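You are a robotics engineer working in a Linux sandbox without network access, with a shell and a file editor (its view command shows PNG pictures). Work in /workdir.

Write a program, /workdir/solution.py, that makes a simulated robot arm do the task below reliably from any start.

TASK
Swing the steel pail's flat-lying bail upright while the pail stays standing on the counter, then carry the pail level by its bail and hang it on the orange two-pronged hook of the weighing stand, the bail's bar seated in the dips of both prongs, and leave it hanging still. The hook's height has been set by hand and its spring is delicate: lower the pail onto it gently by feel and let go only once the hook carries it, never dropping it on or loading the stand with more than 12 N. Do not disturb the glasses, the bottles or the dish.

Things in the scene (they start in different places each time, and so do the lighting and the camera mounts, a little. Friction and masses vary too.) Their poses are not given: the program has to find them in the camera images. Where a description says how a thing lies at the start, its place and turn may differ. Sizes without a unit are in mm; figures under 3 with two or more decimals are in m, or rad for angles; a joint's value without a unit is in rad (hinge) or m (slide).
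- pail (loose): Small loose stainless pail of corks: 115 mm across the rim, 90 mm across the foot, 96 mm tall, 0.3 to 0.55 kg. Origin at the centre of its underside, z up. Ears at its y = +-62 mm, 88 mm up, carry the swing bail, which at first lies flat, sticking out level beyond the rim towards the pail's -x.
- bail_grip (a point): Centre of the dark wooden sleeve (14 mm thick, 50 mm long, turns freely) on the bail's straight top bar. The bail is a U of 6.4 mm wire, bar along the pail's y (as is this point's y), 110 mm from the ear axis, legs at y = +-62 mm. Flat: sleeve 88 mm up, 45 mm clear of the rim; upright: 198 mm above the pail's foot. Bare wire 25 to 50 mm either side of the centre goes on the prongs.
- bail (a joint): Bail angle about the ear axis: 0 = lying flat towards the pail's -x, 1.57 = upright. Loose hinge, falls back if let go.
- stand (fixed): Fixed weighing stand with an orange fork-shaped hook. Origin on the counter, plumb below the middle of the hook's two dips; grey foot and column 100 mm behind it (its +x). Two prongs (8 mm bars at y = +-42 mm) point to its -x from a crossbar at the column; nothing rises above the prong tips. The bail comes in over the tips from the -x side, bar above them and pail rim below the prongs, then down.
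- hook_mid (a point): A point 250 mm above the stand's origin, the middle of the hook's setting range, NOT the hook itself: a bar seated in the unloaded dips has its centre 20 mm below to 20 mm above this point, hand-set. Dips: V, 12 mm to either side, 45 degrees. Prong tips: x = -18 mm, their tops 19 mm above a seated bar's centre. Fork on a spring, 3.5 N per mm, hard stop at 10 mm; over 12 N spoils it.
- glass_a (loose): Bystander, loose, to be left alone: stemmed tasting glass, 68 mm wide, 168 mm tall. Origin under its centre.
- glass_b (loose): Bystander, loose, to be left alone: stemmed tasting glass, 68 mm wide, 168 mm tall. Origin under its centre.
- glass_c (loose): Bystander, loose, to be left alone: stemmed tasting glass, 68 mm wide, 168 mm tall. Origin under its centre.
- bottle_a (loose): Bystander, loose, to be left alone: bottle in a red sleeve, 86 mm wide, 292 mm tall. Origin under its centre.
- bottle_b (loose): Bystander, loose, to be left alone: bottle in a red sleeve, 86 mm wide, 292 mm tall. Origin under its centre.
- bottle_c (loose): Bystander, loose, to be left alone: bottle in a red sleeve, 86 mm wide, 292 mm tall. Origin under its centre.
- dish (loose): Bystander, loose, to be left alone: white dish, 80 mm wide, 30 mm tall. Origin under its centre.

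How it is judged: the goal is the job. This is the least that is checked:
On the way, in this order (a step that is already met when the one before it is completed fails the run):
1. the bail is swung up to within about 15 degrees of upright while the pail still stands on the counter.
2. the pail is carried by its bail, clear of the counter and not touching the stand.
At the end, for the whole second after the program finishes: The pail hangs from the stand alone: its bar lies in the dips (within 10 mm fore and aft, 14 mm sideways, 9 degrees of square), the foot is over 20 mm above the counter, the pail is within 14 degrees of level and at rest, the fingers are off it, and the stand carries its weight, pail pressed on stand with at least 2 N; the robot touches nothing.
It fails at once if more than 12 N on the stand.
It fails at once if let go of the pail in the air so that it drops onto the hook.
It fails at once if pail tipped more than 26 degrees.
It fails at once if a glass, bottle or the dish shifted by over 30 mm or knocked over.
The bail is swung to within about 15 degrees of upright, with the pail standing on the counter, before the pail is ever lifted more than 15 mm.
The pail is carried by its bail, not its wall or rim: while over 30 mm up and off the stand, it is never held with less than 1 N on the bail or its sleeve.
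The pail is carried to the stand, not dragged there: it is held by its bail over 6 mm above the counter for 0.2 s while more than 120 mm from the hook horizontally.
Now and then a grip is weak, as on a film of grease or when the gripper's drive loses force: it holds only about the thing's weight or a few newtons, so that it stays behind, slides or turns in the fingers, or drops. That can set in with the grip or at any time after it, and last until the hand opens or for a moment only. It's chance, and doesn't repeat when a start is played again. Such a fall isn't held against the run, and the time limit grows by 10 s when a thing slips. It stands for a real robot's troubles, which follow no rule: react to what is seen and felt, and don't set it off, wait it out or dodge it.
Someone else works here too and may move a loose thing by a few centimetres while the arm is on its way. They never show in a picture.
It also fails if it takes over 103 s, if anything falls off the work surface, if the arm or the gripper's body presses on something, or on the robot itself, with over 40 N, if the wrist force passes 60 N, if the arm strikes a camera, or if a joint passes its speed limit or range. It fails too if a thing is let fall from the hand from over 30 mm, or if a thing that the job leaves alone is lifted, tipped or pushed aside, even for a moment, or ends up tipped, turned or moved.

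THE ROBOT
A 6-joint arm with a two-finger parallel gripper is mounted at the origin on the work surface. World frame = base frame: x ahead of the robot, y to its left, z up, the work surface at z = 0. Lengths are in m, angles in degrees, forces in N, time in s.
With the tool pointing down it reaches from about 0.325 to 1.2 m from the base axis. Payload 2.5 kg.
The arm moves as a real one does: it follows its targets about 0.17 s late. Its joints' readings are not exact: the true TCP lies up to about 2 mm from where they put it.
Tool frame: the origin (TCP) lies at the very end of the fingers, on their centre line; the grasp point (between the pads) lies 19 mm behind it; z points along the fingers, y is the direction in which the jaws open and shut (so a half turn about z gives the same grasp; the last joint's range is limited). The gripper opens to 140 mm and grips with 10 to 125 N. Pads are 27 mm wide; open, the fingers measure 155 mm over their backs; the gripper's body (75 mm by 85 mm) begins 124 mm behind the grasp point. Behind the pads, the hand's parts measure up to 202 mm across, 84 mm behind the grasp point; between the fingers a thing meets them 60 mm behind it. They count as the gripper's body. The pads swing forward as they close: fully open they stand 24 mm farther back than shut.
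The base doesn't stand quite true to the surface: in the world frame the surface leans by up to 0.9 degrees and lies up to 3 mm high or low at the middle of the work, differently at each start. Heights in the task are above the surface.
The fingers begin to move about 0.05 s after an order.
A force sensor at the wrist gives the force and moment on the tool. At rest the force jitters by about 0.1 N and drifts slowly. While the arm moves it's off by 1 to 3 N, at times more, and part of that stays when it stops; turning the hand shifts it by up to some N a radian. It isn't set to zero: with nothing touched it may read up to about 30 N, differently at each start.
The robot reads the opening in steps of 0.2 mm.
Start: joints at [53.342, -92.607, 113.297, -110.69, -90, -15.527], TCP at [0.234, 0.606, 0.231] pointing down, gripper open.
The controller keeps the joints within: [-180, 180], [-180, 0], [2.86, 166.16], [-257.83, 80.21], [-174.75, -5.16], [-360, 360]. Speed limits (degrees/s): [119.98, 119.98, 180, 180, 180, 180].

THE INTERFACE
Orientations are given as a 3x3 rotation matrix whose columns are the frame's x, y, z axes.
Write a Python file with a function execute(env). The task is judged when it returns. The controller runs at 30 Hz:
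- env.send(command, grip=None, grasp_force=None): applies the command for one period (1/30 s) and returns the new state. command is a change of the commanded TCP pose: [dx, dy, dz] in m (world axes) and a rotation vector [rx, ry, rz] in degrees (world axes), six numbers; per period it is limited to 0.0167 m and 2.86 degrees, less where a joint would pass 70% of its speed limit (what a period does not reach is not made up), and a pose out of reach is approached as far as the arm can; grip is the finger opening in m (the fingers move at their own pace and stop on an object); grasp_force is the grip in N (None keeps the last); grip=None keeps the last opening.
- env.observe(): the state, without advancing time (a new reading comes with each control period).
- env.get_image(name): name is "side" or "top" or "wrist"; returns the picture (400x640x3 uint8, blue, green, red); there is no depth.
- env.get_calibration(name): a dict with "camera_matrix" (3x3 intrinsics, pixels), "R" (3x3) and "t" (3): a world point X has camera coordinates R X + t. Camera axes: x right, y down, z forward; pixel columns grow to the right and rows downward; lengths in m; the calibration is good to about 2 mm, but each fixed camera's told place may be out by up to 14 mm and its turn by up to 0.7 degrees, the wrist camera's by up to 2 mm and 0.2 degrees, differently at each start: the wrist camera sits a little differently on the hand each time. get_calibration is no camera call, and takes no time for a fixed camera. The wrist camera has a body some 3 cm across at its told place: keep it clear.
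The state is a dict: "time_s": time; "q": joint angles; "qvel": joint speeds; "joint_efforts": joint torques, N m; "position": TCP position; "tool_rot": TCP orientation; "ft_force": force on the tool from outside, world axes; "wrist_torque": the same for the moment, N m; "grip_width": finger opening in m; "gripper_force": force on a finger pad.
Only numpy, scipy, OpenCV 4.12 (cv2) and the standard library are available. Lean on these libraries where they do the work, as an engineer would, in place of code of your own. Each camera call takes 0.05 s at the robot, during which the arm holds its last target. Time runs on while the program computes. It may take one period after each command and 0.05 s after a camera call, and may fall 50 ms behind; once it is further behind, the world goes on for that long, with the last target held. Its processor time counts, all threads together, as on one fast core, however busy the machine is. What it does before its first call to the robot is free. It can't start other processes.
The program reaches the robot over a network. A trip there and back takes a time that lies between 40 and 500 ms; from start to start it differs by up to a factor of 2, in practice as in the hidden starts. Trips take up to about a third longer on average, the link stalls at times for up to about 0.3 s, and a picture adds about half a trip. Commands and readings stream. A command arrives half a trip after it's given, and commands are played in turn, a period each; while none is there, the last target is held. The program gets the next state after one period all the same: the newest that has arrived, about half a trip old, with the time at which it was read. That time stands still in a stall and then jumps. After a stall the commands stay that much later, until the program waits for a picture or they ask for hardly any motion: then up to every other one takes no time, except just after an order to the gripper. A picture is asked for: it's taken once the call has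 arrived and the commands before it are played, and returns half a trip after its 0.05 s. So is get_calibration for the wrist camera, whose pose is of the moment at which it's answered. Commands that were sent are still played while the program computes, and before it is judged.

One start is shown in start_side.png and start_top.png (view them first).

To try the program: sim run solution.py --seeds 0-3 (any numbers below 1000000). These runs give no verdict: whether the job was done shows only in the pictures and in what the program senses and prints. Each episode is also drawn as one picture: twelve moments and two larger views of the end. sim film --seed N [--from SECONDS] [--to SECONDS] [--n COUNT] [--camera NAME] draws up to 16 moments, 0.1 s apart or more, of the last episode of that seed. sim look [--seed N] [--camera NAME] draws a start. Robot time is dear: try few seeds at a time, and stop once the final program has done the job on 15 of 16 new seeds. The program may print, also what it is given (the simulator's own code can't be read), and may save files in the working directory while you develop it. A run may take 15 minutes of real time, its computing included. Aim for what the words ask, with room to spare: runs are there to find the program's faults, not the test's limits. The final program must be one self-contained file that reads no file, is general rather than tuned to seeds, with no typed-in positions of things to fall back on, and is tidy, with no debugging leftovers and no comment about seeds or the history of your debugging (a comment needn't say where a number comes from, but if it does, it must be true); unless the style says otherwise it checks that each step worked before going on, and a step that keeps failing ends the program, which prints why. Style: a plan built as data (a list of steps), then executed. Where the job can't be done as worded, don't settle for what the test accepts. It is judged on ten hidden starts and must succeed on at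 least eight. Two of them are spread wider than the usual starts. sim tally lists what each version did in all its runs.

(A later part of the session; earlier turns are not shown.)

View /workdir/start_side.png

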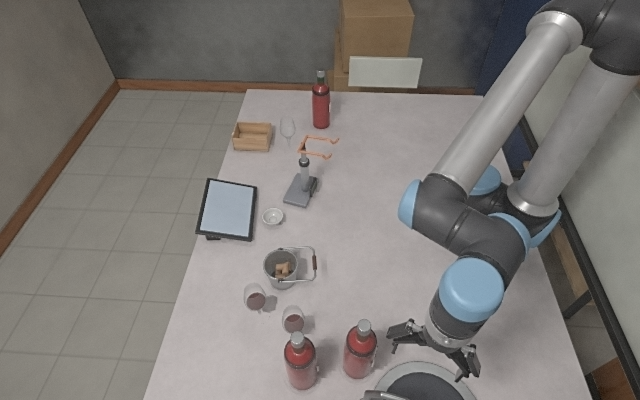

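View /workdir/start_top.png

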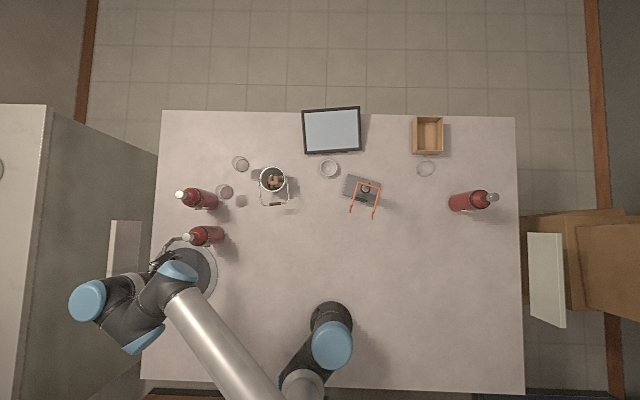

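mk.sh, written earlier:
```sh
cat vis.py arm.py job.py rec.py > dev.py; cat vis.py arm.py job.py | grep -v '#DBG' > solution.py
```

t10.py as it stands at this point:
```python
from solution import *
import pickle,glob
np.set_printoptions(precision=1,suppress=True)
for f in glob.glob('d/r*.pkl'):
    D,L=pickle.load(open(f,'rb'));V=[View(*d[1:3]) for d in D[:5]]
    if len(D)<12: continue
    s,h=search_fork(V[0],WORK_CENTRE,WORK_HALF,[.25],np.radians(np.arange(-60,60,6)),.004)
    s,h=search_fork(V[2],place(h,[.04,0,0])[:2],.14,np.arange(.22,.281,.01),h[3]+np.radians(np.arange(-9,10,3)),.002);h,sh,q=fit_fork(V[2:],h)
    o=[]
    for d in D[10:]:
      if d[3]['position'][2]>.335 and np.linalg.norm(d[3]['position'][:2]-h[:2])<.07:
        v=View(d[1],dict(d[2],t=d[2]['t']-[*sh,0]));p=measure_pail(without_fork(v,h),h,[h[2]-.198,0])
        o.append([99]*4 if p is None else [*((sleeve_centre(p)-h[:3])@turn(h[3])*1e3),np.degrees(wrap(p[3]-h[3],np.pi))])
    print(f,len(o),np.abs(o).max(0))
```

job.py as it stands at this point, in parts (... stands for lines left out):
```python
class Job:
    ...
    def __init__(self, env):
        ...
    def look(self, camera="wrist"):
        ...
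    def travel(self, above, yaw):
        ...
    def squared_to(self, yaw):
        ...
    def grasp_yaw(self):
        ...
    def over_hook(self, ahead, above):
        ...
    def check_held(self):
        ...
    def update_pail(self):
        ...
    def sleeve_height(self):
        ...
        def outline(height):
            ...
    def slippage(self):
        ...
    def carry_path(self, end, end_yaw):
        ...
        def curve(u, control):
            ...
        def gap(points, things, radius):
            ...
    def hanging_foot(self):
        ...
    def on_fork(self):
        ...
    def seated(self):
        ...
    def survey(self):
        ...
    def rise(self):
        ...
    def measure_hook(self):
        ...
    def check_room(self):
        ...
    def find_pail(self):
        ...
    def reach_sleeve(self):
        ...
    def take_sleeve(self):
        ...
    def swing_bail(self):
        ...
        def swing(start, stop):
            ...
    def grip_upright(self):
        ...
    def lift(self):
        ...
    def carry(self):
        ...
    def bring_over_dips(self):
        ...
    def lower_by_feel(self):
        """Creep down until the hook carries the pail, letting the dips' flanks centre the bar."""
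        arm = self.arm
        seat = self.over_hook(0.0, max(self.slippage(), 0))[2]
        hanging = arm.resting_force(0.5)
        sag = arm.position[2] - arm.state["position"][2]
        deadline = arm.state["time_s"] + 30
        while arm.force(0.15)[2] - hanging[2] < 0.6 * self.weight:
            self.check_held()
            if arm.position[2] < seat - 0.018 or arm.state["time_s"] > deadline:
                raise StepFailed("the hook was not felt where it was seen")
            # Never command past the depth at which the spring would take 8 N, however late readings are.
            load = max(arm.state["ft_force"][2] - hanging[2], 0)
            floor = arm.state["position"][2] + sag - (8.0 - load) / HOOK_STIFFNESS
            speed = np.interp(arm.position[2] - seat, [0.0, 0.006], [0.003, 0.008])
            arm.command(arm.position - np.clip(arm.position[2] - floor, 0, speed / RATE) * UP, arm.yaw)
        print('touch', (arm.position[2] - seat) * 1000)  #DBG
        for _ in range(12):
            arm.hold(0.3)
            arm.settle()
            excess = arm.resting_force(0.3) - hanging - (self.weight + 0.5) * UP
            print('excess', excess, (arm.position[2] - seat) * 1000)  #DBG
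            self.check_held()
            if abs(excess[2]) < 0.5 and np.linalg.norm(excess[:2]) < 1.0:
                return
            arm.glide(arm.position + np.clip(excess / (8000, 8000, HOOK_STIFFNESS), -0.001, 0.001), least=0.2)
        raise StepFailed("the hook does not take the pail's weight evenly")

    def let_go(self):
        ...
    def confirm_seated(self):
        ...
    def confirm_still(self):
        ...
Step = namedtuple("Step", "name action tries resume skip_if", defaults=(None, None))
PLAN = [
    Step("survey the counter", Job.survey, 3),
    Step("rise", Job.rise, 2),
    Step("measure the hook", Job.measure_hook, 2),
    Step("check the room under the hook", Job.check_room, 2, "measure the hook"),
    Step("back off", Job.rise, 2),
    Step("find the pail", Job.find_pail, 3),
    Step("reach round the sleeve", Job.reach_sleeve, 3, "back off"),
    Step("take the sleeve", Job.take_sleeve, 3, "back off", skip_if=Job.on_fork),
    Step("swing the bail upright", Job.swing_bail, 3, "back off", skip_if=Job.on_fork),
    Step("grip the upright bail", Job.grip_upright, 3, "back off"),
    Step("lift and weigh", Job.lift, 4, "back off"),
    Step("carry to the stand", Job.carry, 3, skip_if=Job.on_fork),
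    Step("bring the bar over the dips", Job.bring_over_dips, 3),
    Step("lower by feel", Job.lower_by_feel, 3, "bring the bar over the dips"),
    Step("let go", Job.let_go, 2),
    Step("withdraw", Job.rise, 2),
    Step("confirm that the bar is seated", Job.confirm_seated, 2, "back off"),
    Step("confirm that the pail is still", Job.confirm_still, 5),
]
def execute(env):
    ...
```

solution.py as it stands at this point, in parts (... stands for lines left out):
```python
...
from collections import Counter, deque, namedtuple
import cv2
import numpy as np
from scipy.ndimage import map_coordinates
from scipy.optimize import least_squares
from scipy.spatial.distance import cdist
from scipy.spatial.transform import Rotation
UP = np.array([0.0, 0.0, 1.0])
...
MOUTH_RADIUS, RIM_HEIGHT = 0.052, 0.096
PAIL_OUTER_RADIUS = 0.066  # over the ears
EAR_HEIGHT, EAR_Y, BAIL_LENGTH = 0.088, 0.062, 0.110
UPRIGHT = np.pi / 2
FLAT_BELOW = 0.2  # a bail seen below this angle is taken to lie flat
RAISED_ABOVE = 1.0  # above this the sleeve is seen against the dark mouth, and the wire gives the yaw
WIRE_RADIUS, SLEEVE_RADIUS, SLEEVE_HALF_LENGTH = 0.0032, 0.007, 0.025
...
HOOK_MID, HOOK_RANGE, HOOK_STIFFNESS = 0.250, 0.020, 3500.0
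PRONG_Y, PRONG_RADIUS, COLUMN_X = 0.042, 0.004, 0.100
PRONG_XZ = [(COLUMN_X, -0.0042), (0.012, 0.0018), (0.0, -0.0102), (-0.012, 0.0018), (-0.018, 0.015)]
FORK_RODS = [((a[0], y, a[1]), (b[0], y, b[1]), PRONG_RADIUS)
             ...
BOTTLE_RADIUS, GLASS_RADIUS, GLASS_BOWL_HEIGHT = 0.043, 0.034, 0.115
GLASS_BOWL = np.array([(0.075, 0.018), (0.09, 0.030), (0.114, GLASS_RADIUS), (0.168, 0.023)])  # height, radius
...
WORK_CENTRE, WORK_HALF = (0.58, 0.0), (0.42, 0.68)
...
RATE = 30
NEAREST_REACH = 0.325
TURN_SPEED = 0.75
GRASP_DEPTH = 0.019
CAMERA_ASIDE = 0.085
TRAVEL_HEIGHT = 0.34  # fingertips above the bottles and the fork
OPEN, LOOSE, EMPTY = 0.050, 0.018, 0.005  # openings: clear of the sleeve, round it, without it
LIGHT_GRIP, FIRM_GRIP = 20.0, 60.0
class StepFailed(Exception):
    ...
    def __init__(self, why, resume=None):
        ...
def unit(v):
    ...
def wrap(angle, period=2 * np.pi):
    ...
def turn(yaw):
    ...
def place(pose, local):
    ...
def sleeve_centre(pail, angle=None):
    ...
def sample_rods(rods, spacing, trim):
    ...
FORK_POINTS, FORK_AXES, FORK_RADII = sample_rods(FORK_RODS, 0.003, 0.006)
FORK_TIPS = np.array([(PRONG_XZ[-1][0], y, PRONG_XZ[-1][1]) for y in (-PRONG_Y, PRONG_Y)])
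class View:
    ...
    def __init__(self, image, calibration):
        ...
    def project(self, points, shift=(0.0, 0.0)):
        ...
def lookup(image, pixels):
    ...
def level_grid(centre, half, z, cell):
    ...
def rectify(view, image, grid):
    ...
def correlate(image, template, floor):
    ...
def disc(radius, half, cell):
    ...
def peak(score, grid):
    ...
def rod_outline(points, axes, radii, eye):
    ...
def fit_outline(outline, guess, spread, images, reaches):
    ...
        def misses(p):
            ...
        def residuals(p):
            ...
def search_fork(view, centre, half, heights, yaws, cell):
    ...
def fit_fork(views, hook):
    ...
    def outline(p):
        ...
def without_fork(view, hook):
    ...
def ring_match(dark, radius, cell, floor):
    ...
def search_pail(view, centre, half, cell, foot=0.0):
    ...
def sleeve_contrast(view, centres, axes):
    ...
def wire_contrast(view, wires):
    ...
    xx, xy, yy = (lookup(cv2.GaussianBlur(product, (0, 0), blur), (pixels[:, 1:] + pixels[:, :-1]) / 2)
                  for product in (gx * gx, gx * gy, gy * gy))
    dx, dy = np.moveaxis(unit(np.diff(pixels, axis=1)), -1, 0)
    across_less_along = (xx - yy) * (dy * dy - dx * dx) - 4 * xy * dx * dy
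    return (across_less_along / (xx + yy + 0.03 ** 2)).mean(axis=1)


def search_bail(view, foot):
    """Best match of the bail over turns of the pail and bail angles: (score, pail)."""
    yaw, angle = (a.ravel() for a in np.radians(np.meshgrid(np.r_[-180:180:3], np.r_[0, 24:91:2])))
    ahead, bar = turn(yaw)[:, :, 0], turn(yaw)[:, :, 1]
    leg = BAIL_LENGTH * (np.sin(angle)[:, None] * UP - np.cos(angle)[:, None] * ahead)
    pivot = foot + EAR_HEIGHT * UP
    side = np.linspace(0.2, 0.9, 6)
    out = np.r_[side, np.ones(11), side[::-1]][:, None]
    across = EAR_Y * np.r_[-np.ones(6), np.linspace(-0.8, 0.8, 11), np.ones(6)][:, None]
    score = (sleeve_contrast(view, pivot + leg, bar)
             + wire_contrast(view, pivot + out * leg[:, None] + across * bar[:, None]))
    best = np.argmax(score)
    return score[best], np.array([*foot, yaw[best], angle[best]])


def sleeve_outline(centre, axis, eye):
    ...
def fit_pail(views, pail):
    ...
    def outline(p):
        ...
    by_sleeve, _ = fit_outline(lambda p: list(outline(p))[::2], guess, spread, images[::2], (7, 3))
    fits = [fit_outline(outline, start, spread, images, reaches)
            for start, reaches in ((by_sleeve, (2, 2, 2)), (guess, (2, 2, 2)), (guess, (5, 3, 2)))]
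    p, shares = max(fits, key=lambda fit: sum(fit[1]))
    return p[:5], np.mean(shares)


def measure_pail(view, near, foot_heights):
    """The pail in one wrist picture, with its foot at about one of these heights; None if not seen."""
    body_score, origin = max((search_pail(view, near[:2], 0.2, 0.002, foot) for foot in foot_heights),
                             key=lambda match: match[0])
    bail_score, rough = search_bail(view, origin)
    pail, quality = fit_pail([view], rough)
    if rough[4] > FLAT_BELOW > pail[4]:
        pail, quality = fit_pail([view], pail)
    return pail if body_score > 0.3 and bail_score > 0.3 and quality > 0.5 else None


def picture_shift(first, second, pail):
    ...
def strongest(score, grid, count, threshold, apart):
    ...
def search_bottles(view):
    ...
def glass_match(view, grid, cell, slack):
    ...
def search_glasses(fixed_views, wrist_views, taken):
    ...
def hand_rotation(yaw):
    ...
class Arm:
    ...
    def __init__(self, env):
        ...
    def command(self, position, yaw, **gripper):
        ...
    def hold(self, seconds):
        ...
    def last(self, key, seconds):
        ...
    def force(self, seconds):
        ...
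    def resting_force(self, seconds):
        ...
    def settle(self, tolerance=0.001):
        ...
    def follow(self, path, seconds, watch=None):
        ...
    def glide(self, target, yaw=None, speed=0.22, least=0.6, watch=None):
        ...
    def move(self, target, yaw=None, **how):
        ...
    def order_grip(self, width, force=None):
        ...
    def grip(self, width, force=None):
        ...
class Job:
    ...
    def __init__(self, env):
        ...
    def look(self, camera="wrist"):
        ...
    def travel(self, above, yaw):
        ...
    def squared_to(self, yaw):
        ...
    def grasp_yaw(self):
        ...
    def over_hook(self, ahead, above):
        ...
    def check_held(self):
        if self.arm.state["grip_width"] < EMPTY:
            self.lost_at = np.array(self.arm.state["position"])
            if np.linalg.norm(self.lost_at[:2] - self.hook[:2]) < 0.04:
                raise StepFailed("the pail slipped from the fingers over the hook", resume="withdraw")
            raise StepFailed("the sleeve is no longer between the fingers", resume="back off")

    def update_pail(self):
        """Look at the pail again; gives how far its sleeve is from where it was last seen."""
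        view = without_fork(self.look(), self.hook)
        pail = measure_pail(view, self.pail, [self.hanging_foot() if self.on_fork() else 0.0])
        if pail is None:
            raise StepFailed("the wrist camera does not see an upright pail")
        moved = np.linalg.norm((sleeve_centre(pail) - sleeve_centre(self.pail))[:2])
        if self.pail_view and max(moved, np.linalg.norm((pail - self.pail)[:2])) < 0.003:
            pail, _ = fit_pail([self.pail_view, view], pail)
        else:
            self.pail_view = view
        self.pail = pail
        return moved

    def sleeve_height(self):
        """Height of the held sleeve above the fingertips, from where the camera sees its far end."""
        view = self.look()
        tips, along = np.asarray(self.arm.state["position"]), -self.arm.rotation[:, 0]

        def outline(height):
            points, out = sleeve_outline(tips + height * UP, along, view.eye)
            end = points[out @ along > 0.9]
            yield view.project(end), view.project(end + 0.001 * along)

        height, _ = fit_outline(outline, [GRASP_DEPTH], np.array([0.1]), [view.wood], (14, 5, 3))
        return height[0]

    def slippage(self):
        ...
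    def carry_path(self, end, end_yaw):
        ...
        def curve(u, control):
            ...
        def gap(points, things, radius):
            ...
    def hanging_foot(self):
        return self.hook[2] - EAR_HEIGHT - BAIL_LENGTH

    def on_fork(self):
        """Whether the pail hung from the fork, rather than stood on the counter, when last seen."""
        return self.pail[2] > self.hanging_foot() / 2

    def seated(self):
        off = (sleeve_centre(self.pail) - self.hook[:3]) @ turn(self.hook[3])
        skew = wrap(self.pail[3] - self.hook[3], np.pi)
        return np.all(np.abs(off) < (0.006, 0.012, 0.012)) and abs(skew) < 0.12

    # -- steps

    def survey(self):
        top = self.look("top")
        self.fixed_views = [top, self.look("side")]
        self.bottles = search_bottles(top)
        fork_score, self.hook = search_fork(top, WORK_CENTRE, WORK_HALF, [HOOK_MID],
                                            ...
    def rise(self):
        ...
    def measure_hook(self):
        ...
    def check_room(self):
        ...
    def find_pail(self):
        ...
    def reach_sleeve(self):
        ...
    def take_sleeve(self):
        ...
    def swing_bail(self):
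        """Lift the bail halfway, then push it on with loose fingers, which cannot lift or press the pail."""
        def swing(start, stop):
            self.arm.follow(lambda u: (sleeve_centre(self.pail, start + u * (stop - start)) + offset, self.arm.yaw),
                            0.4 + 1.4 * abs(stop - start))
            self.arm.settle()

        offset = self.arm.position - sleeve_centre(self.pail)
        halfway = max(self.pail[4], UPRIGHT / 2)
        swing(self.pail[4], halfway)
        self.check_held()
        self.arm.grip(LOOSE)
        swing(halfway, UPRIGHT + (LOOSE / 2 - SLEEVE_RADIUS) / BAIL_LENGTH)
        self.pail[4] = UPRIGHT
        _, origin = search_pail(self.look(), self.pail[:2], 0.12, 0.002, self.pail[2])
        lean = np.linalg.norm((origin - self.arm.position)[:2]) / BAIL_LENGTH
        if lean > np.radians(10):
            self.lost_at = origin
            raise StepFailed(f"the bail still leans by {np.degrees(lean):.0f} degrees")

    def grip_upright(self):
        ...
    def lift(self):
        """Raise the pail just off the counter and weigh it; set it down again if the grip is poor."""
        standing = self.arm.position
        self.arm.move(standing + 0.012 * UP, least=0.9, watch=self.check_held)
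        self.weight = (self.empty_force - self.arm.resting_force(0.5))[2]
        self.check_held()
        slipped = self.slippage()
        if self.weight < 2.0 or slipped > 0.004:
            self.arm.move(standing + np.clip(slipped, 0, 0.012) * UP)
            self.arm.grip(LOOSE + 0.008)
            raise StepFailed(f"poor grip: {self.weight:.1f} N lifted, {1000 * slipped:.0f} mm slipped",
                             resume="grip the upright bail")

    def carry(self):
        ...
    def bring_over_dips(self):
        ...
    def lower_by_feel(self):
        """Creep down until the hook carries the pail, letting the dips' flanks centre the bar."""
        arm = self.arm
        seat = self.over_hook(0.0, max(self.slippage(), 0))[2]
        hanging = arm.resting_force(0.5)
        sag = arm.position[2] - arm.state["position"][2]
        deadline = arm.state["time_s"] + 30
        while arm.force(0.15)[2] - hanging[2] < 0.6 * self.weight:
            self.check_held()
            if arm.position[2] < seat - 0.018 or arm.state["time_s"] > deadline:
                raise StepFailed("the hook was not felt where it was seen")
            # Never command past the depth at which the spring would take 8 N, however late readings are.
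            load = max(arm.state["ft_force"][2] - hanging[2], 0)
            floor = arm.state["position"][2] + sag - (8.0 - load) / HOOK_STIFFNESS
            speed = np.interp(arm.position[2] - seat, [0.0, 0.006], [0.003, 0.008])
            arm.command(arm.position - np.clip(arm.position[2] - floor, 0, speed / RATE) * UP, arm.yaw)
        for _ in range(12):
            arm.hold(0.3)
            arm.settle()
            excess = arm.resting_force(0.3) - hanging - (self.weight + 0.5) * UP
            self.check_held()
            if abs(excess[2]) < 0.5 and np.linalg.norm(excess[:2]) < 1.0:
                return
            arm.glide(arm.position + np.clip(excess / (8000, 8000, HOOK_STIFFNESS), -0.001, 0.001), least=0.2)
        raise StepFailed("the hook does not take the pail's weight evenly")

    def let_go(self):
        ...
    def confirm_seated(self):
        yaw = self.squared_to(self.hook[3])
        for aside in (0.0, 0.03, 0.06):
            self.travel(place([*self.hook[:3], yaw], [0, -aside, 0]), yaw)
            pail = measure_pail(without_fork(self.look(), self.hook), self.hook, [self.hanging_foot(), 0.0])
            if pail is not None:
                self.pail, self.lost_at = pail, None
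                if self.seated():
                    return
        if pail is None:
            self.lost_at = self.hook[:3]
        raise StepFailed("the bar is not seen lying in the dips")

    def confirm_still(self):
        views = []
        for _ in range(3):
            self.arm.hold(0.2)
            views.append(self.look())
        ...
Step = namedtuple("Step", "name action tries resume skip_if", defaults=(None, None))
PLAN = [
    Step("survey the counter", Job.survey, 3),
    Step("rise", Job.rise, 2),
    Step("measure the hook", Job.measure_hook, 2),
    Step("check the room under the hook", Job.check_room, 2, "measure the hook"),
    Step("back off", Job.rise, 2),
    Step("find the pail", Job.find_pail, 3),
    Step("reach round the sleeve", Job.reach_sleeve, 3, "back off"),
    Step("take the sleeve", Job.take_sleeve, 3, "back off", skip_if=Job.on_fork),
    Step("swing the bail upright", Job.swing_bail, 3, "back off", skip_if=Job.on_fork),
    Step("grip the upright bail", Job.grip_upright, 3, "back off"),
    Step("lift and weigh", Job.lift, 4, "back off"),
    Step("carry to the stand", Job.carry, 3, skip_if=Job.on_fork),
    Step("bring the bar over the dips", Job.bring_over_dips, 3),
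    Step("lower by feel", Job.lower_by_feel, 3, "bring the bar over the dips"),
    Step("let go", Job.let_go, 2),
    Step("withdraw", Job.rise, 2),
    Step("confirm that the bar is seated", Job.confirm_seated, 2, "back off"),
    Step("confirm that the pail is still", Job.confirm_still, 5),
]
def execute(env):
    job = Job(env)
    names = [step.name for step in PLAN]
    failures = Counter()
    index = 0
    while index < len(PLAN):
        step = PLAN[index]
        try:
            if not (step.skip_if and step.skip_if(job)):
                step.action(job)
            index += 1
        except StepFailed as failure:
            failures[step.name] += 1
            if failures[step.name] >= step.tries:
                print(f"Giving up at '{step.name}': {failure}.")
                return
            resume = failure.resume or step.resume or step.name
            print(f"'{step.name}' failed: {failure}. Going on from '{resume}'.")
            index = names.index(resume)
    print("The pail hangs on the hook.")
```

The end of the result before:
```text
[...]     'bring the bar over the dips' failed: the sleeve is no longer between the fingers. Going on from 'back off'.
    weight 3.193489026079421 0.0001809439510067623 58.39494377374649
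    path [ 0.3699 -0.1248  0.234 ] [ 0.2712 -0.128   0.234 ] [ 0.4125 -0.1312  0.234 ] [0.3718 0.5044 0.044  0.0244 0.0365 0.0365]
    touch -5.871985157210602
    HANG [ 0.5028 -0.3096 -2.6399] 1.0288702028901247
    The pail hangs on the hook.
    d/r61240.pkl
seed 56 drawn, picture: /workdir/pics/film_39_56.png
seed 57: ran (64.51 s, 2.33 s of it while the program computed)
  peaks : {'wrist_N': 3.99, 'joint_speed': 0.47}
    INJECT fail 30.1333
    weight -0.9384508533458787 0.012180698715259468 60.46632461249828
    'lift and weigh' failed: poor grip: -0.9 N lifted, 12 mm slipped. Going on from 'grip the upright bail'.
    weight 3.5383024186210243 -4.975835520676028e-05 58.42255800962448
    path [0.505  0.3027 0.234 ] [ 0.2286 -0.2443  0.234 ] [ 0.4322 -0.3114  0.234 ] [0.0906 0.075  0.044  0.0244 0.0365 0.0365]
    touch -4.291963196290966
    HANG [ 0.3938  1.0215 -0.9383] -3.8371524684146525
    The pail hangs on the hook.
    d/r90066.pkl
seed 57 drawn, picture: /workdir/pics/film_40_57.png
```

```bash
cd /workdir; python3 - <<'E'
s=open('vis.py').read()
s=s.replace('def search_bail(view, foot):','def search_bail(view, foot, yaws=np.radians(np.r_[-180:180:3])):').replace("np.radians(np.meshgrid(np.r_[-180:180:3], np.r_[0, 24:91:2])))","np.meshgrid(yaws, np.radians(np.r_[0, 24:101:2])))")
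s=s.replace("def measure_pail(view, near, foot_heights):","def measure_pail(view, near, foot_heights, hook):").replace("    bail_score, rough = search_bail(view, origin)\n","    _, rough = search_bail(without_fork(view, hook), origin)\n    bail_score, rough = search_bail(view, origin, rough[3] + np.radians(np.r_[-15:15.1:1.5]))\n")
open('vis.py','w').write(s)
s=open('job.py').read()
s=s.replace("view = without_fork(self.look(), self.hook)","view = self.look()").replace("else 0.0])","else 0.0], self.hook)").replace("measure_pail(without_fork(self.look(), self.hook), self.hook, [self.hanging_foot(), 0.0])","measure_pail(self.look(), self.hook, [self.hanging_foot(), 0.0], self.hook)")
s=s.replace('''if self.arm.state["grip_width"] < EMPTY:''','''if self.arm.state["grip_width"] < EMPTY or self.arm.last("gripper_force", 0.5).max() < 0.2:''')
s=s.replace("if self.weight < 2.0 or slipped > 0.004:",'if self.weight < 2.0 or slipped > 0.004 or self.arm.state["gripper_force"] < FIRM_GRIP / 3:')
s=s.replace('''        halfway = max(self.pail[4], UPRIGHT / 2)
        swing(self.pail[4], halfway)
''','''        halfway = max(self.pail[4], UPRIGHT / 2)
        swing(self.pail[4], halfway)
''')
s=s.replace('''np.linalg.norm(excess[:2]) < 1.0:
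''','''np.linalg.norm(excess[:2]) < 1.0:
                print(f"The hook carries {self.weight + 0.5 + excess[2]:.1f} N; the pail weighs {self.weight:.1f} N.")
''')
s=s.replace('''    def seated(self):
        off = (sleeve_centre(self.pail) - self.hook[:3]) @ turn(self.hook[3])
        skew = wrap(self.pail[3] - self.hook[3], np.pi)
        print('HANG', off * 1000, np.degrees(skew))  #DBG
        return np.all(np.abs(off) < (0.006, 0.012, 0.012)) and abs(skew) < 0.12

''','').replace('''            if pail is not None:
                self.pail, self.lost_at = pail, None
                if self.seated():
                    return
''','''            if pail is None:
                continue
            self.pail, self.lost_at = pail, None
            off = (sleeve_centre(pail) - self.hook[:3]) @ turn(self.hook[3])
            skew = wrap(pail[3] - self.hook[3], np.pi)
            if np.all(np.abs(off) < (0.006, 0.012, 0.012)) and abs(skew) < 0.12:
                print(f"The bar lies {1000 * off[0]:.1f} mm fore and aft, {1000 * off[1]:.1f} mm sideways "
                      f"and {np.degrees(skew):.1f} degrees from the middle of the dips.")
                return
''').replace('"The pail hangs on the hook."','"The pail hangs still on the hook."')
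open('job.py','w').write(s)
E
sh mk.sh; sed -i 's/measure_pail(without_fork(v,h),h,\[h\[2\]-.198,0\])/measure_pail(v,h,[h[2]-.198,0],h)/' t10.py; python3 t10.py; sed -n '/^class Job/,$p' solution.py; awk 'length>120' solution.py
```

```text
d/r80256.pkl 4 [0.8 0.1 3.1 0.4]
d/r96658.pkl 4 [0.1 0.4 4.4 1.1]
d/r74274.pkl 2 [7.5 0.8 2.9 0.8]
d/r19071.pkl 8 [0.3 1.3 4.9 3. ]
d/r75485.pkl 4 [0.2 0.5 4.5 0.1]
d/r43558.pkl 4 [0.7 0.5 4.7 2.1]
d/r59312.pkl 4 [0.5 2.5 1.8 1.6]
d/r98555.pkl 4 [0.6 0.3 2.7 1. ]
d/r88826.pkl 4 [0.6 1.6 3.6 0.5]
d/r72564.pkl 4 [0.2 0.2 5.2 0.5]
d/r65209.pkl 4 [1.1 3.1 2.6 3.6]
d/r61240.pkl 4 [0.5 0.4 2.9 1. ]
d/r45050.pkl 2 [0.2 0.4 4.9 0.6]
d/r45143.pkl 4 [0.4 1.4 4.1 1. ]
d/r97944.pkl 4 [0.8 0.9 3.6 1.6]
d/r8469.pkl 6 [0.3 0.5 3.2 1.5]
d/r41891.pkl 4 [0.4 2.2 2.8 0.4]
d/r89178.pkl 4 [0.2 0.6 2.9 1.1]
d/r16056.pkl 6 [0.7 2.  1.7 1.4]
d/r52903.pkl 4 [0.1 0.9 4.3 0.3]
d/r13781.pkl 2 [0.2 1.2 1.4 1.1]
d/r90066.pkl 4 [0.7 0.9 1.7 1.2]
d/r87604.pkl 4 [0.2 1.8 4.8 0.4]
d/r87121.pkl 4 [0.7 0.2 3.8 0.6]
d/r43175.pkl 2 [0.1 2.3 2.7 1.9]
d/r60674.pkl 4 [0.2 0.3 2.5 1. ]
d/r58701.pkl 4 [1.8 1.3 3.3 1.9]
class Job:
    """What is known about the scene, and the steps that act on it."""

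    def __init__(self, env):
        self.env = env
        self.arm = Arm(env)
        self.hook = self.pail = self.bottles = self.glasses = None
        self.fixed_views, self.hook_views, self.pail_view = [], [], None
        self.camera_shift = np.zeros(2)
        self.hang_aside = 0.0
        self.empty_force = self.weight = self.sleeve_mark = self.lost_at = None

    # -- helpers

    def look(self, camera="wrist"):
        image = self.env.get_image(camera)
        calibration = dict(self.env.get_calibration(camera))
        if camera == "wrist":
            calibration["t"] = calibration["t"] - np.r_[self.camera_shift, 0]
        return View(image, calibration)

    def travel(self, above, yaw):
        xy = above[:2] * max(1, (NEAREST_REACH + 0.02) / np.linalg.norm(above[:2]))
        self.arm.move(np.r_[xy, TRAVEL_HEIGHT], yaw, least=0.9)

    def squared_to(self, yaw):
        """The hand's nearest yaw at which its jaws open along this direction."""
        return self.arm.yaw + wrap(yaw - self.arm.yaw, np.pi)

    def grasp_yaw(self):
        """Of the two ways to take the sleeve, the nearer one unless the camera needs the other."""
        near = self.squared_to(self.pail[3])
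        options = [near, near - np.copysign(np.pi, near + np.pi / 2)]
        tall = np.vstack([place(self.hook, FORK_POINTS)[:, :2], self.bottles])
        cameras = [place([*sleeve_centre(self.pail), yaw], [0, CAMERA_ASIDE, 0])[:2] for yaw in options]
        return options[np.argmax(np.minimum(cdist(cameras, tall).min(axis=1), 0.075))]

    def over_hook(self, ahead, above):
        """Where the fingertips go to hold the bar this far ahead of and above the dips."""
        return place(self.hook, [ahead, self.hang_aside, above - GRASP_DEPTH])

    def check_held(self):
        if self.arm.state["grip_width"] < EMPTY or self.arm.last("gripper_force", 0.5).max() < 0.2:
            self.lost_at = np.array(self.arm.state["position"])
            if np.linalg.norm(self.lost_at[:2] - self.hook[:2]) < 0.04:
                raise StepFailed("the pail slipped from the fingers over the hook", resume="withdraw")
            raise StepFailed("the sleeve is no longer between the fingers", resume="back off")

    def update_pail(self):
        """Look at the pail again; gives how far its sleeve is from where it was last seen."""
        view = self.look()
        pail = measure_pail(view, self.pail, [self.hanging_foot() if self.on_fork() else 0.0], self.hook)
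        if pail is None:
            raise StepFailed("the wrist camera does not see an upright pail")
        moved = np.linalg.norm((sleeve_centre(pail) - sleeve_centre(self.pail))[:2])
        if self.pail_view and max(moved, np.linalg.norm((pail - self.pail)[:2])) < 0.003:
            pail, _ = fit_pail([self.pail_view, view], pail)
        else:
            self.pail_view = view
        self.pail = pail
        return moved

    def sleeve_height(self):
        """Height of the held sleeve above the fingertips, from where the camera sees its far end."""
        view = self.look()
        tips, along = np.asarray(self.arm.state["position"]), -self.arm.rotation[:, 0]

        def outline(height):
            points, out = sleeve_outline(tips + height * UP, along, view.eye)
            end = points[out @ along > 0.9]
            yield view.project(end), view.project(end + 0.001 * along)

        height, _ = fit_outline(outline, [GRASP_DEPTH], np.array([0.1]), [view.wood], (14, 5, 3))
        return height[0]

    def slippage(self):
        return self.sleeve_mark - self.sleeve_height()

    def carry_path(self, end, end_yaw):
        """The shortest level curve to `end` that keeps well clear of everything: (path, length)."""
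        start, start_yaw = self.arm.position, self.arm.yaw

        def curve(u, control):
            return (1 - u) ** 2 * start + 2 * u * (1 - u) * control + u ** 2 * end

        def gap(points, things, radius):
            if not len(things):
                return np.inf
            return cdist(points.reshape(-1, 2), things[:, :2]).min(axis=1).reshape(points.shape[:2]) - radius

        u = np.linspace(0, 1, 31)
        controls = level_grid((start + end)[:2] / 2, 0.36, start[2], 0.03).reshape(-1, 1, 3)
        xy = curve(u[:, None], controls)[..., :2]
        bar = turn(start_yaw + u * (end_yaw - start_yaw))[:, :2, 1]
        fork = place(self.hook, np.vstack([FORK_POINTS[::5], FORK_TIPS]))
        glasses = self.glasses[cdist(self.glasses, [start[:2]])[:, 0] > 0.085]  # nearer ones would be in the pail
        gaps = [gap(xy, self.bottles, PAIL_OUTER_RADIUS + BOTTLE_RADIUS),
                gap(xy, glasses, PAIL_OUTER_RADIUS + GLASS_RADIUS),
                gap(xy, place(self.hook, [[COLUMN_X, 0, 0]]), PAIL_OUTER_RADIUS + 0.05),
                gap(xy, fork, 0.035), gap(xy + EAR_Y * bar, fork, 0.01), gap(xy - EAR_Y * bar, fork, 0.01)]
        crowding = sum(np.exp(-g / 0.015) + 10 * (g < 0.003) for g in gaps).mean(axis=1)
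        length = np.linalg.norm(np.diff(xy, axis=1), axis=2).sum(axis=1)
        too_near_base = np.maximum(NEAREST_REACH + 0.01 - np.linalg.norm(xy, axis=2).min(axis=1), 0)
        run_up_lacking = np.maximum(0.14 - np.linalg.norm(xy - self.hook[:2], axis=2).max(axis=1), 0)
        best = np.argmin(length + 3 * crowding + 10 * too_near_base + 100 * run_up_lacking)
        return lambda u: (curve(u, controls[best, 0]), start_yaw + u * (end_yaw - start_yaw)), length[best]

    def hanging_foot(self):
        return self.hook[2] - EAR_HEIGHT - BAIL_LENGTH

    def on_fork(self):
        """Whether the pail hung from the fork, rather than stood on the counter, when last seen."""
        return self.pail[2] > self.hanging_foot() / 2

    # -- steps

    def survey(self):
        top = self.look("top")
        self.fixed_views = [top, self.look("side")]
        self.bottles = search_bottles(top)
        fork_score, self.hook = search_fork(top, WORK_CENTRE, WORK_HALF, [HOOK_MID],
                                            np.radians(np.arange(-180, 180, 6)), 0.004)
        pail_score, origin = search_pail(top, WORK_CENTRE, WORK_HALF, 0.004)
        _, self.pail = search_bail(top, origin)
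        if fork_score < 0.5 or pail_score < 0.35:
            raise StepFailed("the top camera does not show both the fork and the pail")

    def rise(self):
        self.arm.grip(OPEN, LIGHT_GRIP)
        self.arm.move(np.r_[self.arm.position[:2], TRAVEL_HEIGHT], speed=0.15, least=0.9)

    def measure_hook(self):
        """Three views of the fork, one with the hand half turned to show the camera's mounting error."""
        self.camera_shift = np.zeros(2)
        self.hook_views = []
        middle, yaw = place(self.hook, [0.04, 0, 0]), wrap(self.hook[3], np.pi)
        for x, y, half_turns in ((0.0, 0.11, 1), (0.09, -0.06, 0), (-0.09, -0.11, 0)):
            self.travel(place([*middle, yaw], [x, y, 0]), yaw - half_turns * np.pi)
            self.hook_views.append(self.look())
        score, rough = search_fork(self.hook_views[0], middle[:2], 0.14,
                                   HOOK_MID + HOOK_RANGE * np.linspace(-1.5, 1.5, 7),
                                   self.hook[3] + np.radians(np.arange(-9, 10, 3)), 0.002)
        hook, shift, quality = fit_fork(self.hook_views, rough)
        if score < 0.5 or quality < 0.6:
            raise StepFailed("the fork does not fit the wrist pictures")
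        self.hook, self.camera_shift = hook, shift

    def check_room(self):
        taken = np.vstack([self.bottles, self.pail[:2], place(self.hook, [COLUMN_X, 0, 0])[:2]])
        found = search_glasses(self.fixed_views, self.hook_views, taken)
        self.glasses, sure = found[:, :2], found[found[:, 2] > 0.55, :2]
        nearest = cdist(sure, [self.hook[:2]]).min(initial=np.inf)
        if nearest < GLASS_RADIUS + 0.045:
            raise StepFailed(f"a glass stands {1000 * nearest:.0f} mm from the hook's plumb line, "
                             "where the pail would hang")
        offsets = (self.glasses - self.hook[:2]) @ turn(self.hook[3])[:2, :2]
        beside = offsets[(np.abs(offsets[:, 0] + 0.03) < 0.06) & (np.abs(offsets[:, 1]) < 0.11)]
        self.hang_aside = -0.004 * np.sign(np.sign(beside[:, 1]).sum())  # uses some of the bar's play

    def find_pail(self):
        self.pail_view = None
        if self.lost_at is None:
            self.travel(sleeve_centre(self.pail), self.grasp_yaw())
        else:
            self.pail = np.array([*self.lost_at[:2], 0, self.arm.yaw, UPRIGHT])
            self.travel(place(self.pail, [0, -CAMERA_ASIDE, 0]), self.arm.yaw)
        self.update_pail()
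        self.lost_at = None

    def reach_sleeve(self):
        """Come straight down round the sleeve, following the pail if it has been moved."""
        yaw = self.grasp_yaw()
        sideways = np.linalg.norm((sleeve_centre(self.pail) - self.arm.position)[:2])
        if sideways > 0.03 or abs(yaw - self.arm.yaw) > 0.2:
            self.travel(sleeve_centre(self.pail), yaw)
        for _ in range(4):
            self.arm.move(sleeve_centre(self.pail) + 0.03 * UP, self.squared_to(self.pail[3]), speed=0.15)
            if self.update_pail() > 0.005:
                continue
            self.arm.move(sleeve_centre(self.pail) - GRASP_DEPTH * UP, self.squared_to(self.pail[3]), speed=0.05)
            aimed_at = self.pail
            if self.update_pail() < 0.007:
                self.pail = aimed_at  # measured with less of it hidden by the fingers
                return
        raise StepFailed("the pail keeps moving")

    def take_sleeve(self):
        self.arm.grip(LOOSE)
        width = self.arm.grip(0.0, LIGHT_GRIP)
        if not 0.009 < width < 0.017:
            raise StepFailed(f"the fingers closed to {1000 * width:.1f} mm, which is not the sleeve")

    def swing_bail(self):
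        """Lift the bail halfway, then push it on with loose fingers, which cannot lift or press the pail."""
        def swing(start, stop):
            self.arm.follow(lambda u: (sleeve_centre(self.pail, start + u * (stop - start)) + offset, self.arm.yaw),
                            0.4 + 1.4 * abs(stop - start))
            self.arm.settle()

        offset = self.arm.position - sleeve_centre(self.pail)
        halfway = max(self.pail[4], UPRIGHT / 2)
        swing(self.pail[4], halfway)
        self.check_held()
        self.arm.grip(LOOSE)
        swing(halfway, UPRIGHT + (LOOSE / 2 - SLEEVE_RADIUS) / BAIL_LENGTH)
        self.pail[4] = UPRIGHT
        _, origin = search_pail(self.look(), self.pail[:2], 0.12, 0.002, self.pail[2])
        lean = np.linalg.norm((origin - self.arm.position)[:2]) / BAIL_LENGTH
        if lean > np.radians(10):
            self.lost_at = origin
            raise StepFailed(f"the bail still leans by {np.degrees(lean):.0f} degrees")

    def grip_upright(self):
        self.arm.move(np.r_[self.arm.position[:2], sleeve_centre(self.pail)[2] - GRASP_DEPTH], speed=0.03, least=0.2)
        self.arm.grip(LOOSE)
        self.empty_force = self.arm.resting_force(0.4)
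        self.arm.grip(0.0, FIRM_GRIP)
        self.check_held()
        self.sleeve_mark = self.sleeve_height()

    def lift(self):
        """Raise the pail just off the counter and weigh it; set it down again if the grip is poor."""
        standing = self.arm.position
        self.arm.move(standing + 0.012 * UP, least=0.9, watch=self.check_held)
        self.weight = (self.empty_force - self.arm.resting_force(0.5))[2]
        self.check_held()
        slipped = self.slippage()
        if self.weight < 2.0 or slipped > 0.004 or self.arm.state["gripper_force"] < FIRM_GRIP / 3:
            self.arm.move(standing + np.clip(slipped, 0, 0.012) * UP)
            self.arm.grip(LOOSE + 0.008)
            raise StepFailed(f"poor grip: {self.weight:.1f} N lifted, {1000 * slipped:.0f} mm slipped",
                             resume="grip the upright bail")

    def carry(self):
        ahead, aside, _ = (self.arm.position - self.hook[:3]) @ turn(self.hook[3])
        if ahead > -0.04 and abs(aside) < PRONG_Y + PAIL_OUTER_RADIUS + 0.01:  # out from under the fork
            self.arm.move(self.arm.position - turn(self.hook[3]) @ [ahead + 0.06, 0, 0],
                          speed=0.06, least=1.5, watch=self.check_held)
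        height = 0.055 + EAR_HEIGHT + BAIL_LENGTH - GRASP_DEPTH  # the foot passes over the dish
        self.arm.glide(np.r_[self.arm.position[:2], height], least=0.9, watch=self.check_held)
        gate = np.r_[self.over_hook(-0.06, 0)[:2], self.arm.position[2]]
        yaw = self.squared_to(self.hook[3])
        path, length = self.carry_path(gate, yaw)
        self.arm.follow(path, max(2.5, length / 0.11), self.check_held)
        if not self.arm.settle():
            self.arm.move(gate, yaw, speed=0.04, watch=self.check_held)

    def bring_over_dips(self):
        """Pass over the tips so high that the bar clears them even if it slides down the pads."""
        target = self.over_hook(0.0, 0.042)
        self.arm.move(np.r_[self.arm.position[:2], target[2]], least=1.1, watch=self.check_held)
        self.arm.move(target, self.squared_to(self.hook[3]), least=1.7, watch=self.check_held)

    def lower_by_feel(self):
        """Creep down until the hook carries the pail, letting the dips' flanks centre the bar."""
        arm = self.arm
        seat = self.over_hook(0.0, max(self.slippage(), 0))[2]
        hanging = arm.resting_force(0.5)
        sag = arm.position[2] - arm.state["position"][2]
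        deadline = arm.state["time_s"] + 30
        while arm.force(0.15)[2] - hanging[2] < 0.6 * self.weight:
            self.check_held()
            if arm.position[2] < seat - 0.018 or arm.state["time_s"] > deadline:
                raise StepFailed("the hook was not felt where it was seen")
            # Never command past the depth at which the spring would take 8 N, however late readings are.
            load = max(arm.state["ft_force"][2] - hanging[2], 0)
            floor = arm.state["position"][2] + sag - (8.0 - load) / HOOK_STIFFNESS
            speed = np.interp(arm.position[2] - seat, [0.0, 0.006], [0.003, 0.008])
            arm.command(arm.position - np.clip(arm.position[2] - floor, 0, speed / RATE) * UP, arm.yaw)
        for _ in range(12):
            arm.hold(0.3)
            arm.settle()
            excess = arm.resting_force(0.3) - hanging - (self.weight + 0.5) * UP
            self.check_held()
            if abs(excess[2]) < 0.5 and np.linalg.norm(excess[:2]) < 1.0:
                print(f"The hook carries {self.weight + 0.5 + excess[2]:.1f} N; the pail weighs {self.weight:.1f} N.")
                return
            arm.glide(arm.position + np.clip(excess / (8000, 8000, HOOK_STIFFNESS), -0.001, 0.001), least=0.2)
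        raise StepFailed("the hook does not take the pail's weight evenly")

    def let_go(self):
        self.arm.order_grip(0.0, 10.0)
        self.arm.hold(0.3)
        for width in np.linspace(self.arm.state["grip_width"], LOOSE, RATE // 2):
            self.arm.order_grip(width)
        if self.arm.grip(OPEN) < OPEN - 0.005:
            raise StepFailed("the fingers did not open")

    def confirm_seated(self):
        yaw = self.squared_to(self.hook[3])
        for aside in (0.0, 0.03, 0.06):
            self.travel(place([*self.hook[:3], yaw], [0, -aside, 0]), yaw)
            pail = measure_pail(self.look(), self.hook, [self.hanging_foot(), 0.0], self.hook)
            if pail is None:
                continue
            self.pail, self.lost_at = pail, None
            off = (sleeve_centre(pail) - self.hook[:3]) @ turn(self.hook[3])
            skew = wrap(pail[3] - self.hook[3], np.pi)
            if np.all(np.abs(off) < (0.006, 0.012, 0.012)) and abs(skew) < 0.12:
                print(f"The bar lies {1000 * off[0]:.1f} mm fore and aft, {1000 * off[1]:.1f} mm sideways "
                      f"and {np.degrees(skew):.1f} degrees from the middle of the dips.")
                return
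        if pail is None:
            self.lost_at = self.hook[:3]
        raise StepFailed("the bar is not seen lying in the dips")

    def confirm_still(self):
        views = []
        for _ in range(3):
            self.arm.hold(0.2)
            views.append(self.look())
        sway = max(picture_shift(a, b, self.pail) for a, b in zip(views, views[1:]))
        if sway > 0.0005:
            raise StepFailed(f"the pail still sways by {1000 * sway:.1f} mm")


# A step that fails sends the plan back to `resume` (itself, if None) until its tries are used up.
Step = namedtuple("Step", "name action tries resume skip_if", defaults=(None, None))

PLAN = [
    Step("survey the counter", Job.survey, 3),
    Step("rise", Job.rise, 2),
    Step("measure the hook", Job.measure_hook, 2),
    Step("check the room under the hook", Job.check_room, 2, "measure the hook"),
    Step("back off", Job.rise, 2),
    Step("find the pail", Job.find_pail, 3),
    Step("reach round the sleeve", Job.reach_sleeve, 3, "back off"),
    Step("take the sleeve", Job.take_sleeve, 3, "back off", skip_if=Job.on_fork),
    Step("swing the bail upright", Job.swing_bail, 3, "back off", skip_if=Job.on_fork),
    Step("grip the upright bail", Job.grip_upright, 3, "back off"),
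    Step("lift and weigh", Job.lift, 4, "back off"),
    Step("carry to the stand", Job.carry, 3, skip_if=Job.on_fork),
    Step("bring the bar over the dips", Job.bring_over_dips, 3),
    Step("lower by feel", Job.lower_by_feel, 3, "bring the bar over the dips"),
    Step("let go", Job.let_go, 2),
    Step("withdraw", Job.rise, 2),
    Step("confirm that the bar is seated", Job.confirm_seated, 2, "back off"),
    Step("confirm that the pail is still", Job.confirm_still, 5),
]


def execute(env):
    job = Job(env)
    names = [step.name for step in PLAN]
    failures = Counter()
    index = 0
    while index < len(PLAN):
        step = PLAN[index]
        try:
            if not (step.skip_if and step.skip_if(job)):
                step.action(job)
            index += 1
        except StepFailed as failure:
            failures[step.name] += 1
            if failures[step.name] >= step.tries:
                print(f"Giving up at '{step.name}': {failure}.")
                return
            resume = failure.resume or step.resume or step.name
            print(f"'{step.name}' failed: {failure}. Going on from '{resume}'.")
            index = names.index(resume)
    print("The pail hangs still on the hook.")
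```

```bash
cd /workdir; python3 - <<'E'
s=open('job.py').read()
a=s.index('        deadline = arm.state["time_s"] + 30\n')+len('        deadline = arm.state["time_s"] + 30\n');b=s.index("        print('touch'")
body=s[a:b]
s=s[:a]+"\n        def creep():\n"+''.join('    '+l for l in body.splitlines(True))+"\n"+s[b:]
s=s.replace("        print('touch', (arm.position[2] - seat) * 1000)  #DBG\n","").replace("        for _ in range(12):\n","        for _ in range(12):\n            creep()\n")
s=s.replace('''            self.pail, self.lost_at = pail, None
''','''            self.pail, self.lost_at = pail, None
            if not self.on_fork():
                raise StepFailed("the pail stands on the counter")
''')
s=s.replace('"""Where the fingertips go to hold the bar this far ahead of and above the dips."""','"""Where the fingertips go to hold the bar this far towards the column from the dips, and above them."""')
s=s.replace("        run_up_lacking =","        # The pail is to come to the hook through the air from well away, even if it stood close by.\n        run_up_lacking =")
open('job.py','w').write(s)
E
sh mk.sh; python3 -c "
from solution import *
import pickle
D,L=pickle.load(open('d/r58701.pkl','rb'));a=View(*D[-1][1:3]);b=View(np.roll(D[-2][1],1,1),D[-1][2]);print('1px shift ->',picture_shift(a,b,[.573,-.114,.038]))"
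sim run solution.py --seeds 7000-7007 | sed 's/(forces smoothed.*limit)//' | tee f1.txt
```

```text
1px shift -> 0.0014639435
seed 7000: ran (53.94 s, 2.31 s of it while the program computed)
  peaks : {'wrist_N': 4.75, 'joint_speed': 0.48}
  printed:
    The hook carries 4.8 N; the pail weighs 4.3 N.
    The bar lies 0.4 mm fore and aft, 1.4 mm sideways and -2.1 degrees from the middle of the dips.
    The pail hangs still on the hook.
seed 7001: ran (57.53 s, 2.34 s of it while the program computed)
  peaks : {'wrist_N': 4.39, 'joint_speed': 0.47}
  printed:
    The hook carries 4.4 N; the pail weighs 3.9 N.
    The bar lies 1.0 mm fore and aft, 0.9 mm sideways and 1.2 degrees from the middle of the dips.
    The pail hangs still on the hook.
seed 7002: ran (59.9 s, 2.24 s of it while the program computed)
  peaks : {'wrist_N': 4.49, 'joint_speed': 0.55}
  printed:
    The hook carries 4.5 N; the pail weighs 4.0 N.
    The bar lies 1.0 mm fore and aft, 0.6 mm sideways and 1.5 degrees from the middle of the dips.
    The pail hangs still on the hook.
seed 7003: ran (52.86 s, 2.35 s of it while the program computed)
  peaks : {'wrist_N': 4.54, 'joint_speed': 0.48}
  printed:
    The hook carries 4.9 N; the pail weighs 4.1 N.
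    The bar lies 0.4 mm fore and aft, 0.2 mm sideways and -0.4 degrees from the middle of the dips.
    The pail hangs still on the hook.
seed 7004: ran (55.42 s, 2.42 s of it while the program computed)
  peaks : {'wrist_N': 3.69, 'joint_speed': 0.48}
  printed:
    The hook carries 3.6 N; the pail weighs 3.2 N.
    The bar lies -0.1 mm fore and aft, 1.0 mm sideways and 0.2 degrees from the middle of the dips.
    The pail hangs still on the hook.
seed 7005: ran (58.77 s, 2.61 s of it while the program computed)
  peaks : {'wrist_N': 4.91, 'joint_speed': 0.48}; upsets: ['pail was moved 30 mm at 17.7 s']
  printed:
    The hook carries 5.2 N; the pail weighs 4.4 N.
    The bar lies 0.8 mm fore and aft, -0.2 mm sideways and 0.3 degrees from the middle of the dips.
    The pail hangs still on the hook.
seed 7006: ran (56.48 s, 2.4 s of it while the program computed)
  peaks : {'wrist_N': 4.51, 'joint_speed': 0.47}
  printed:
    The hook carries 4.1 N; the pail weighs 4.0 N.
    The bar lies 0.4 mm fore and aft, 0.7 mm sideways and 1.8 degrees from the middle of the dips.
    The pail hangs still on the hook.
seed 7007: ran (57.62 s, 2.62 s of it while the program computed)
  peaks : {'wrist_N': 5.4, 'joint_speed': 0.49}; upsets: ['pail was moved 20 mm at 17.7 s']
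  printed:
    The hook carries 5.3 N; the pail weighs 5.0 N.
    The bar lies -0.2 mm fore and aft, 1.7 mm sideways and -2.0 degrees from the middle of the dips.
    The pail hangs still on the hook.
seed 7000 drawn, picture: /workdir/pics/film_48_7000.png
seed 7001 drawn, picture: /workdir/pics/film_48_7001.png
seed 7002 drawn, picture: /workdir/pics/film_48_7002.png
seed 7003 drawn, picture: /workdir/pics/film_48_7003.png
seed 7004 drawn, picture: /workdir/pics/film_48_7004.png
seed 7005 drawn, picture: /workdir/pics/film_48_7005.png
seed 7006 drawn, picture: /workdir/pics/film_48_7006.png
seed 7007 drawn, picture: /workdir/pics/film_48_7007.png
8 run
```

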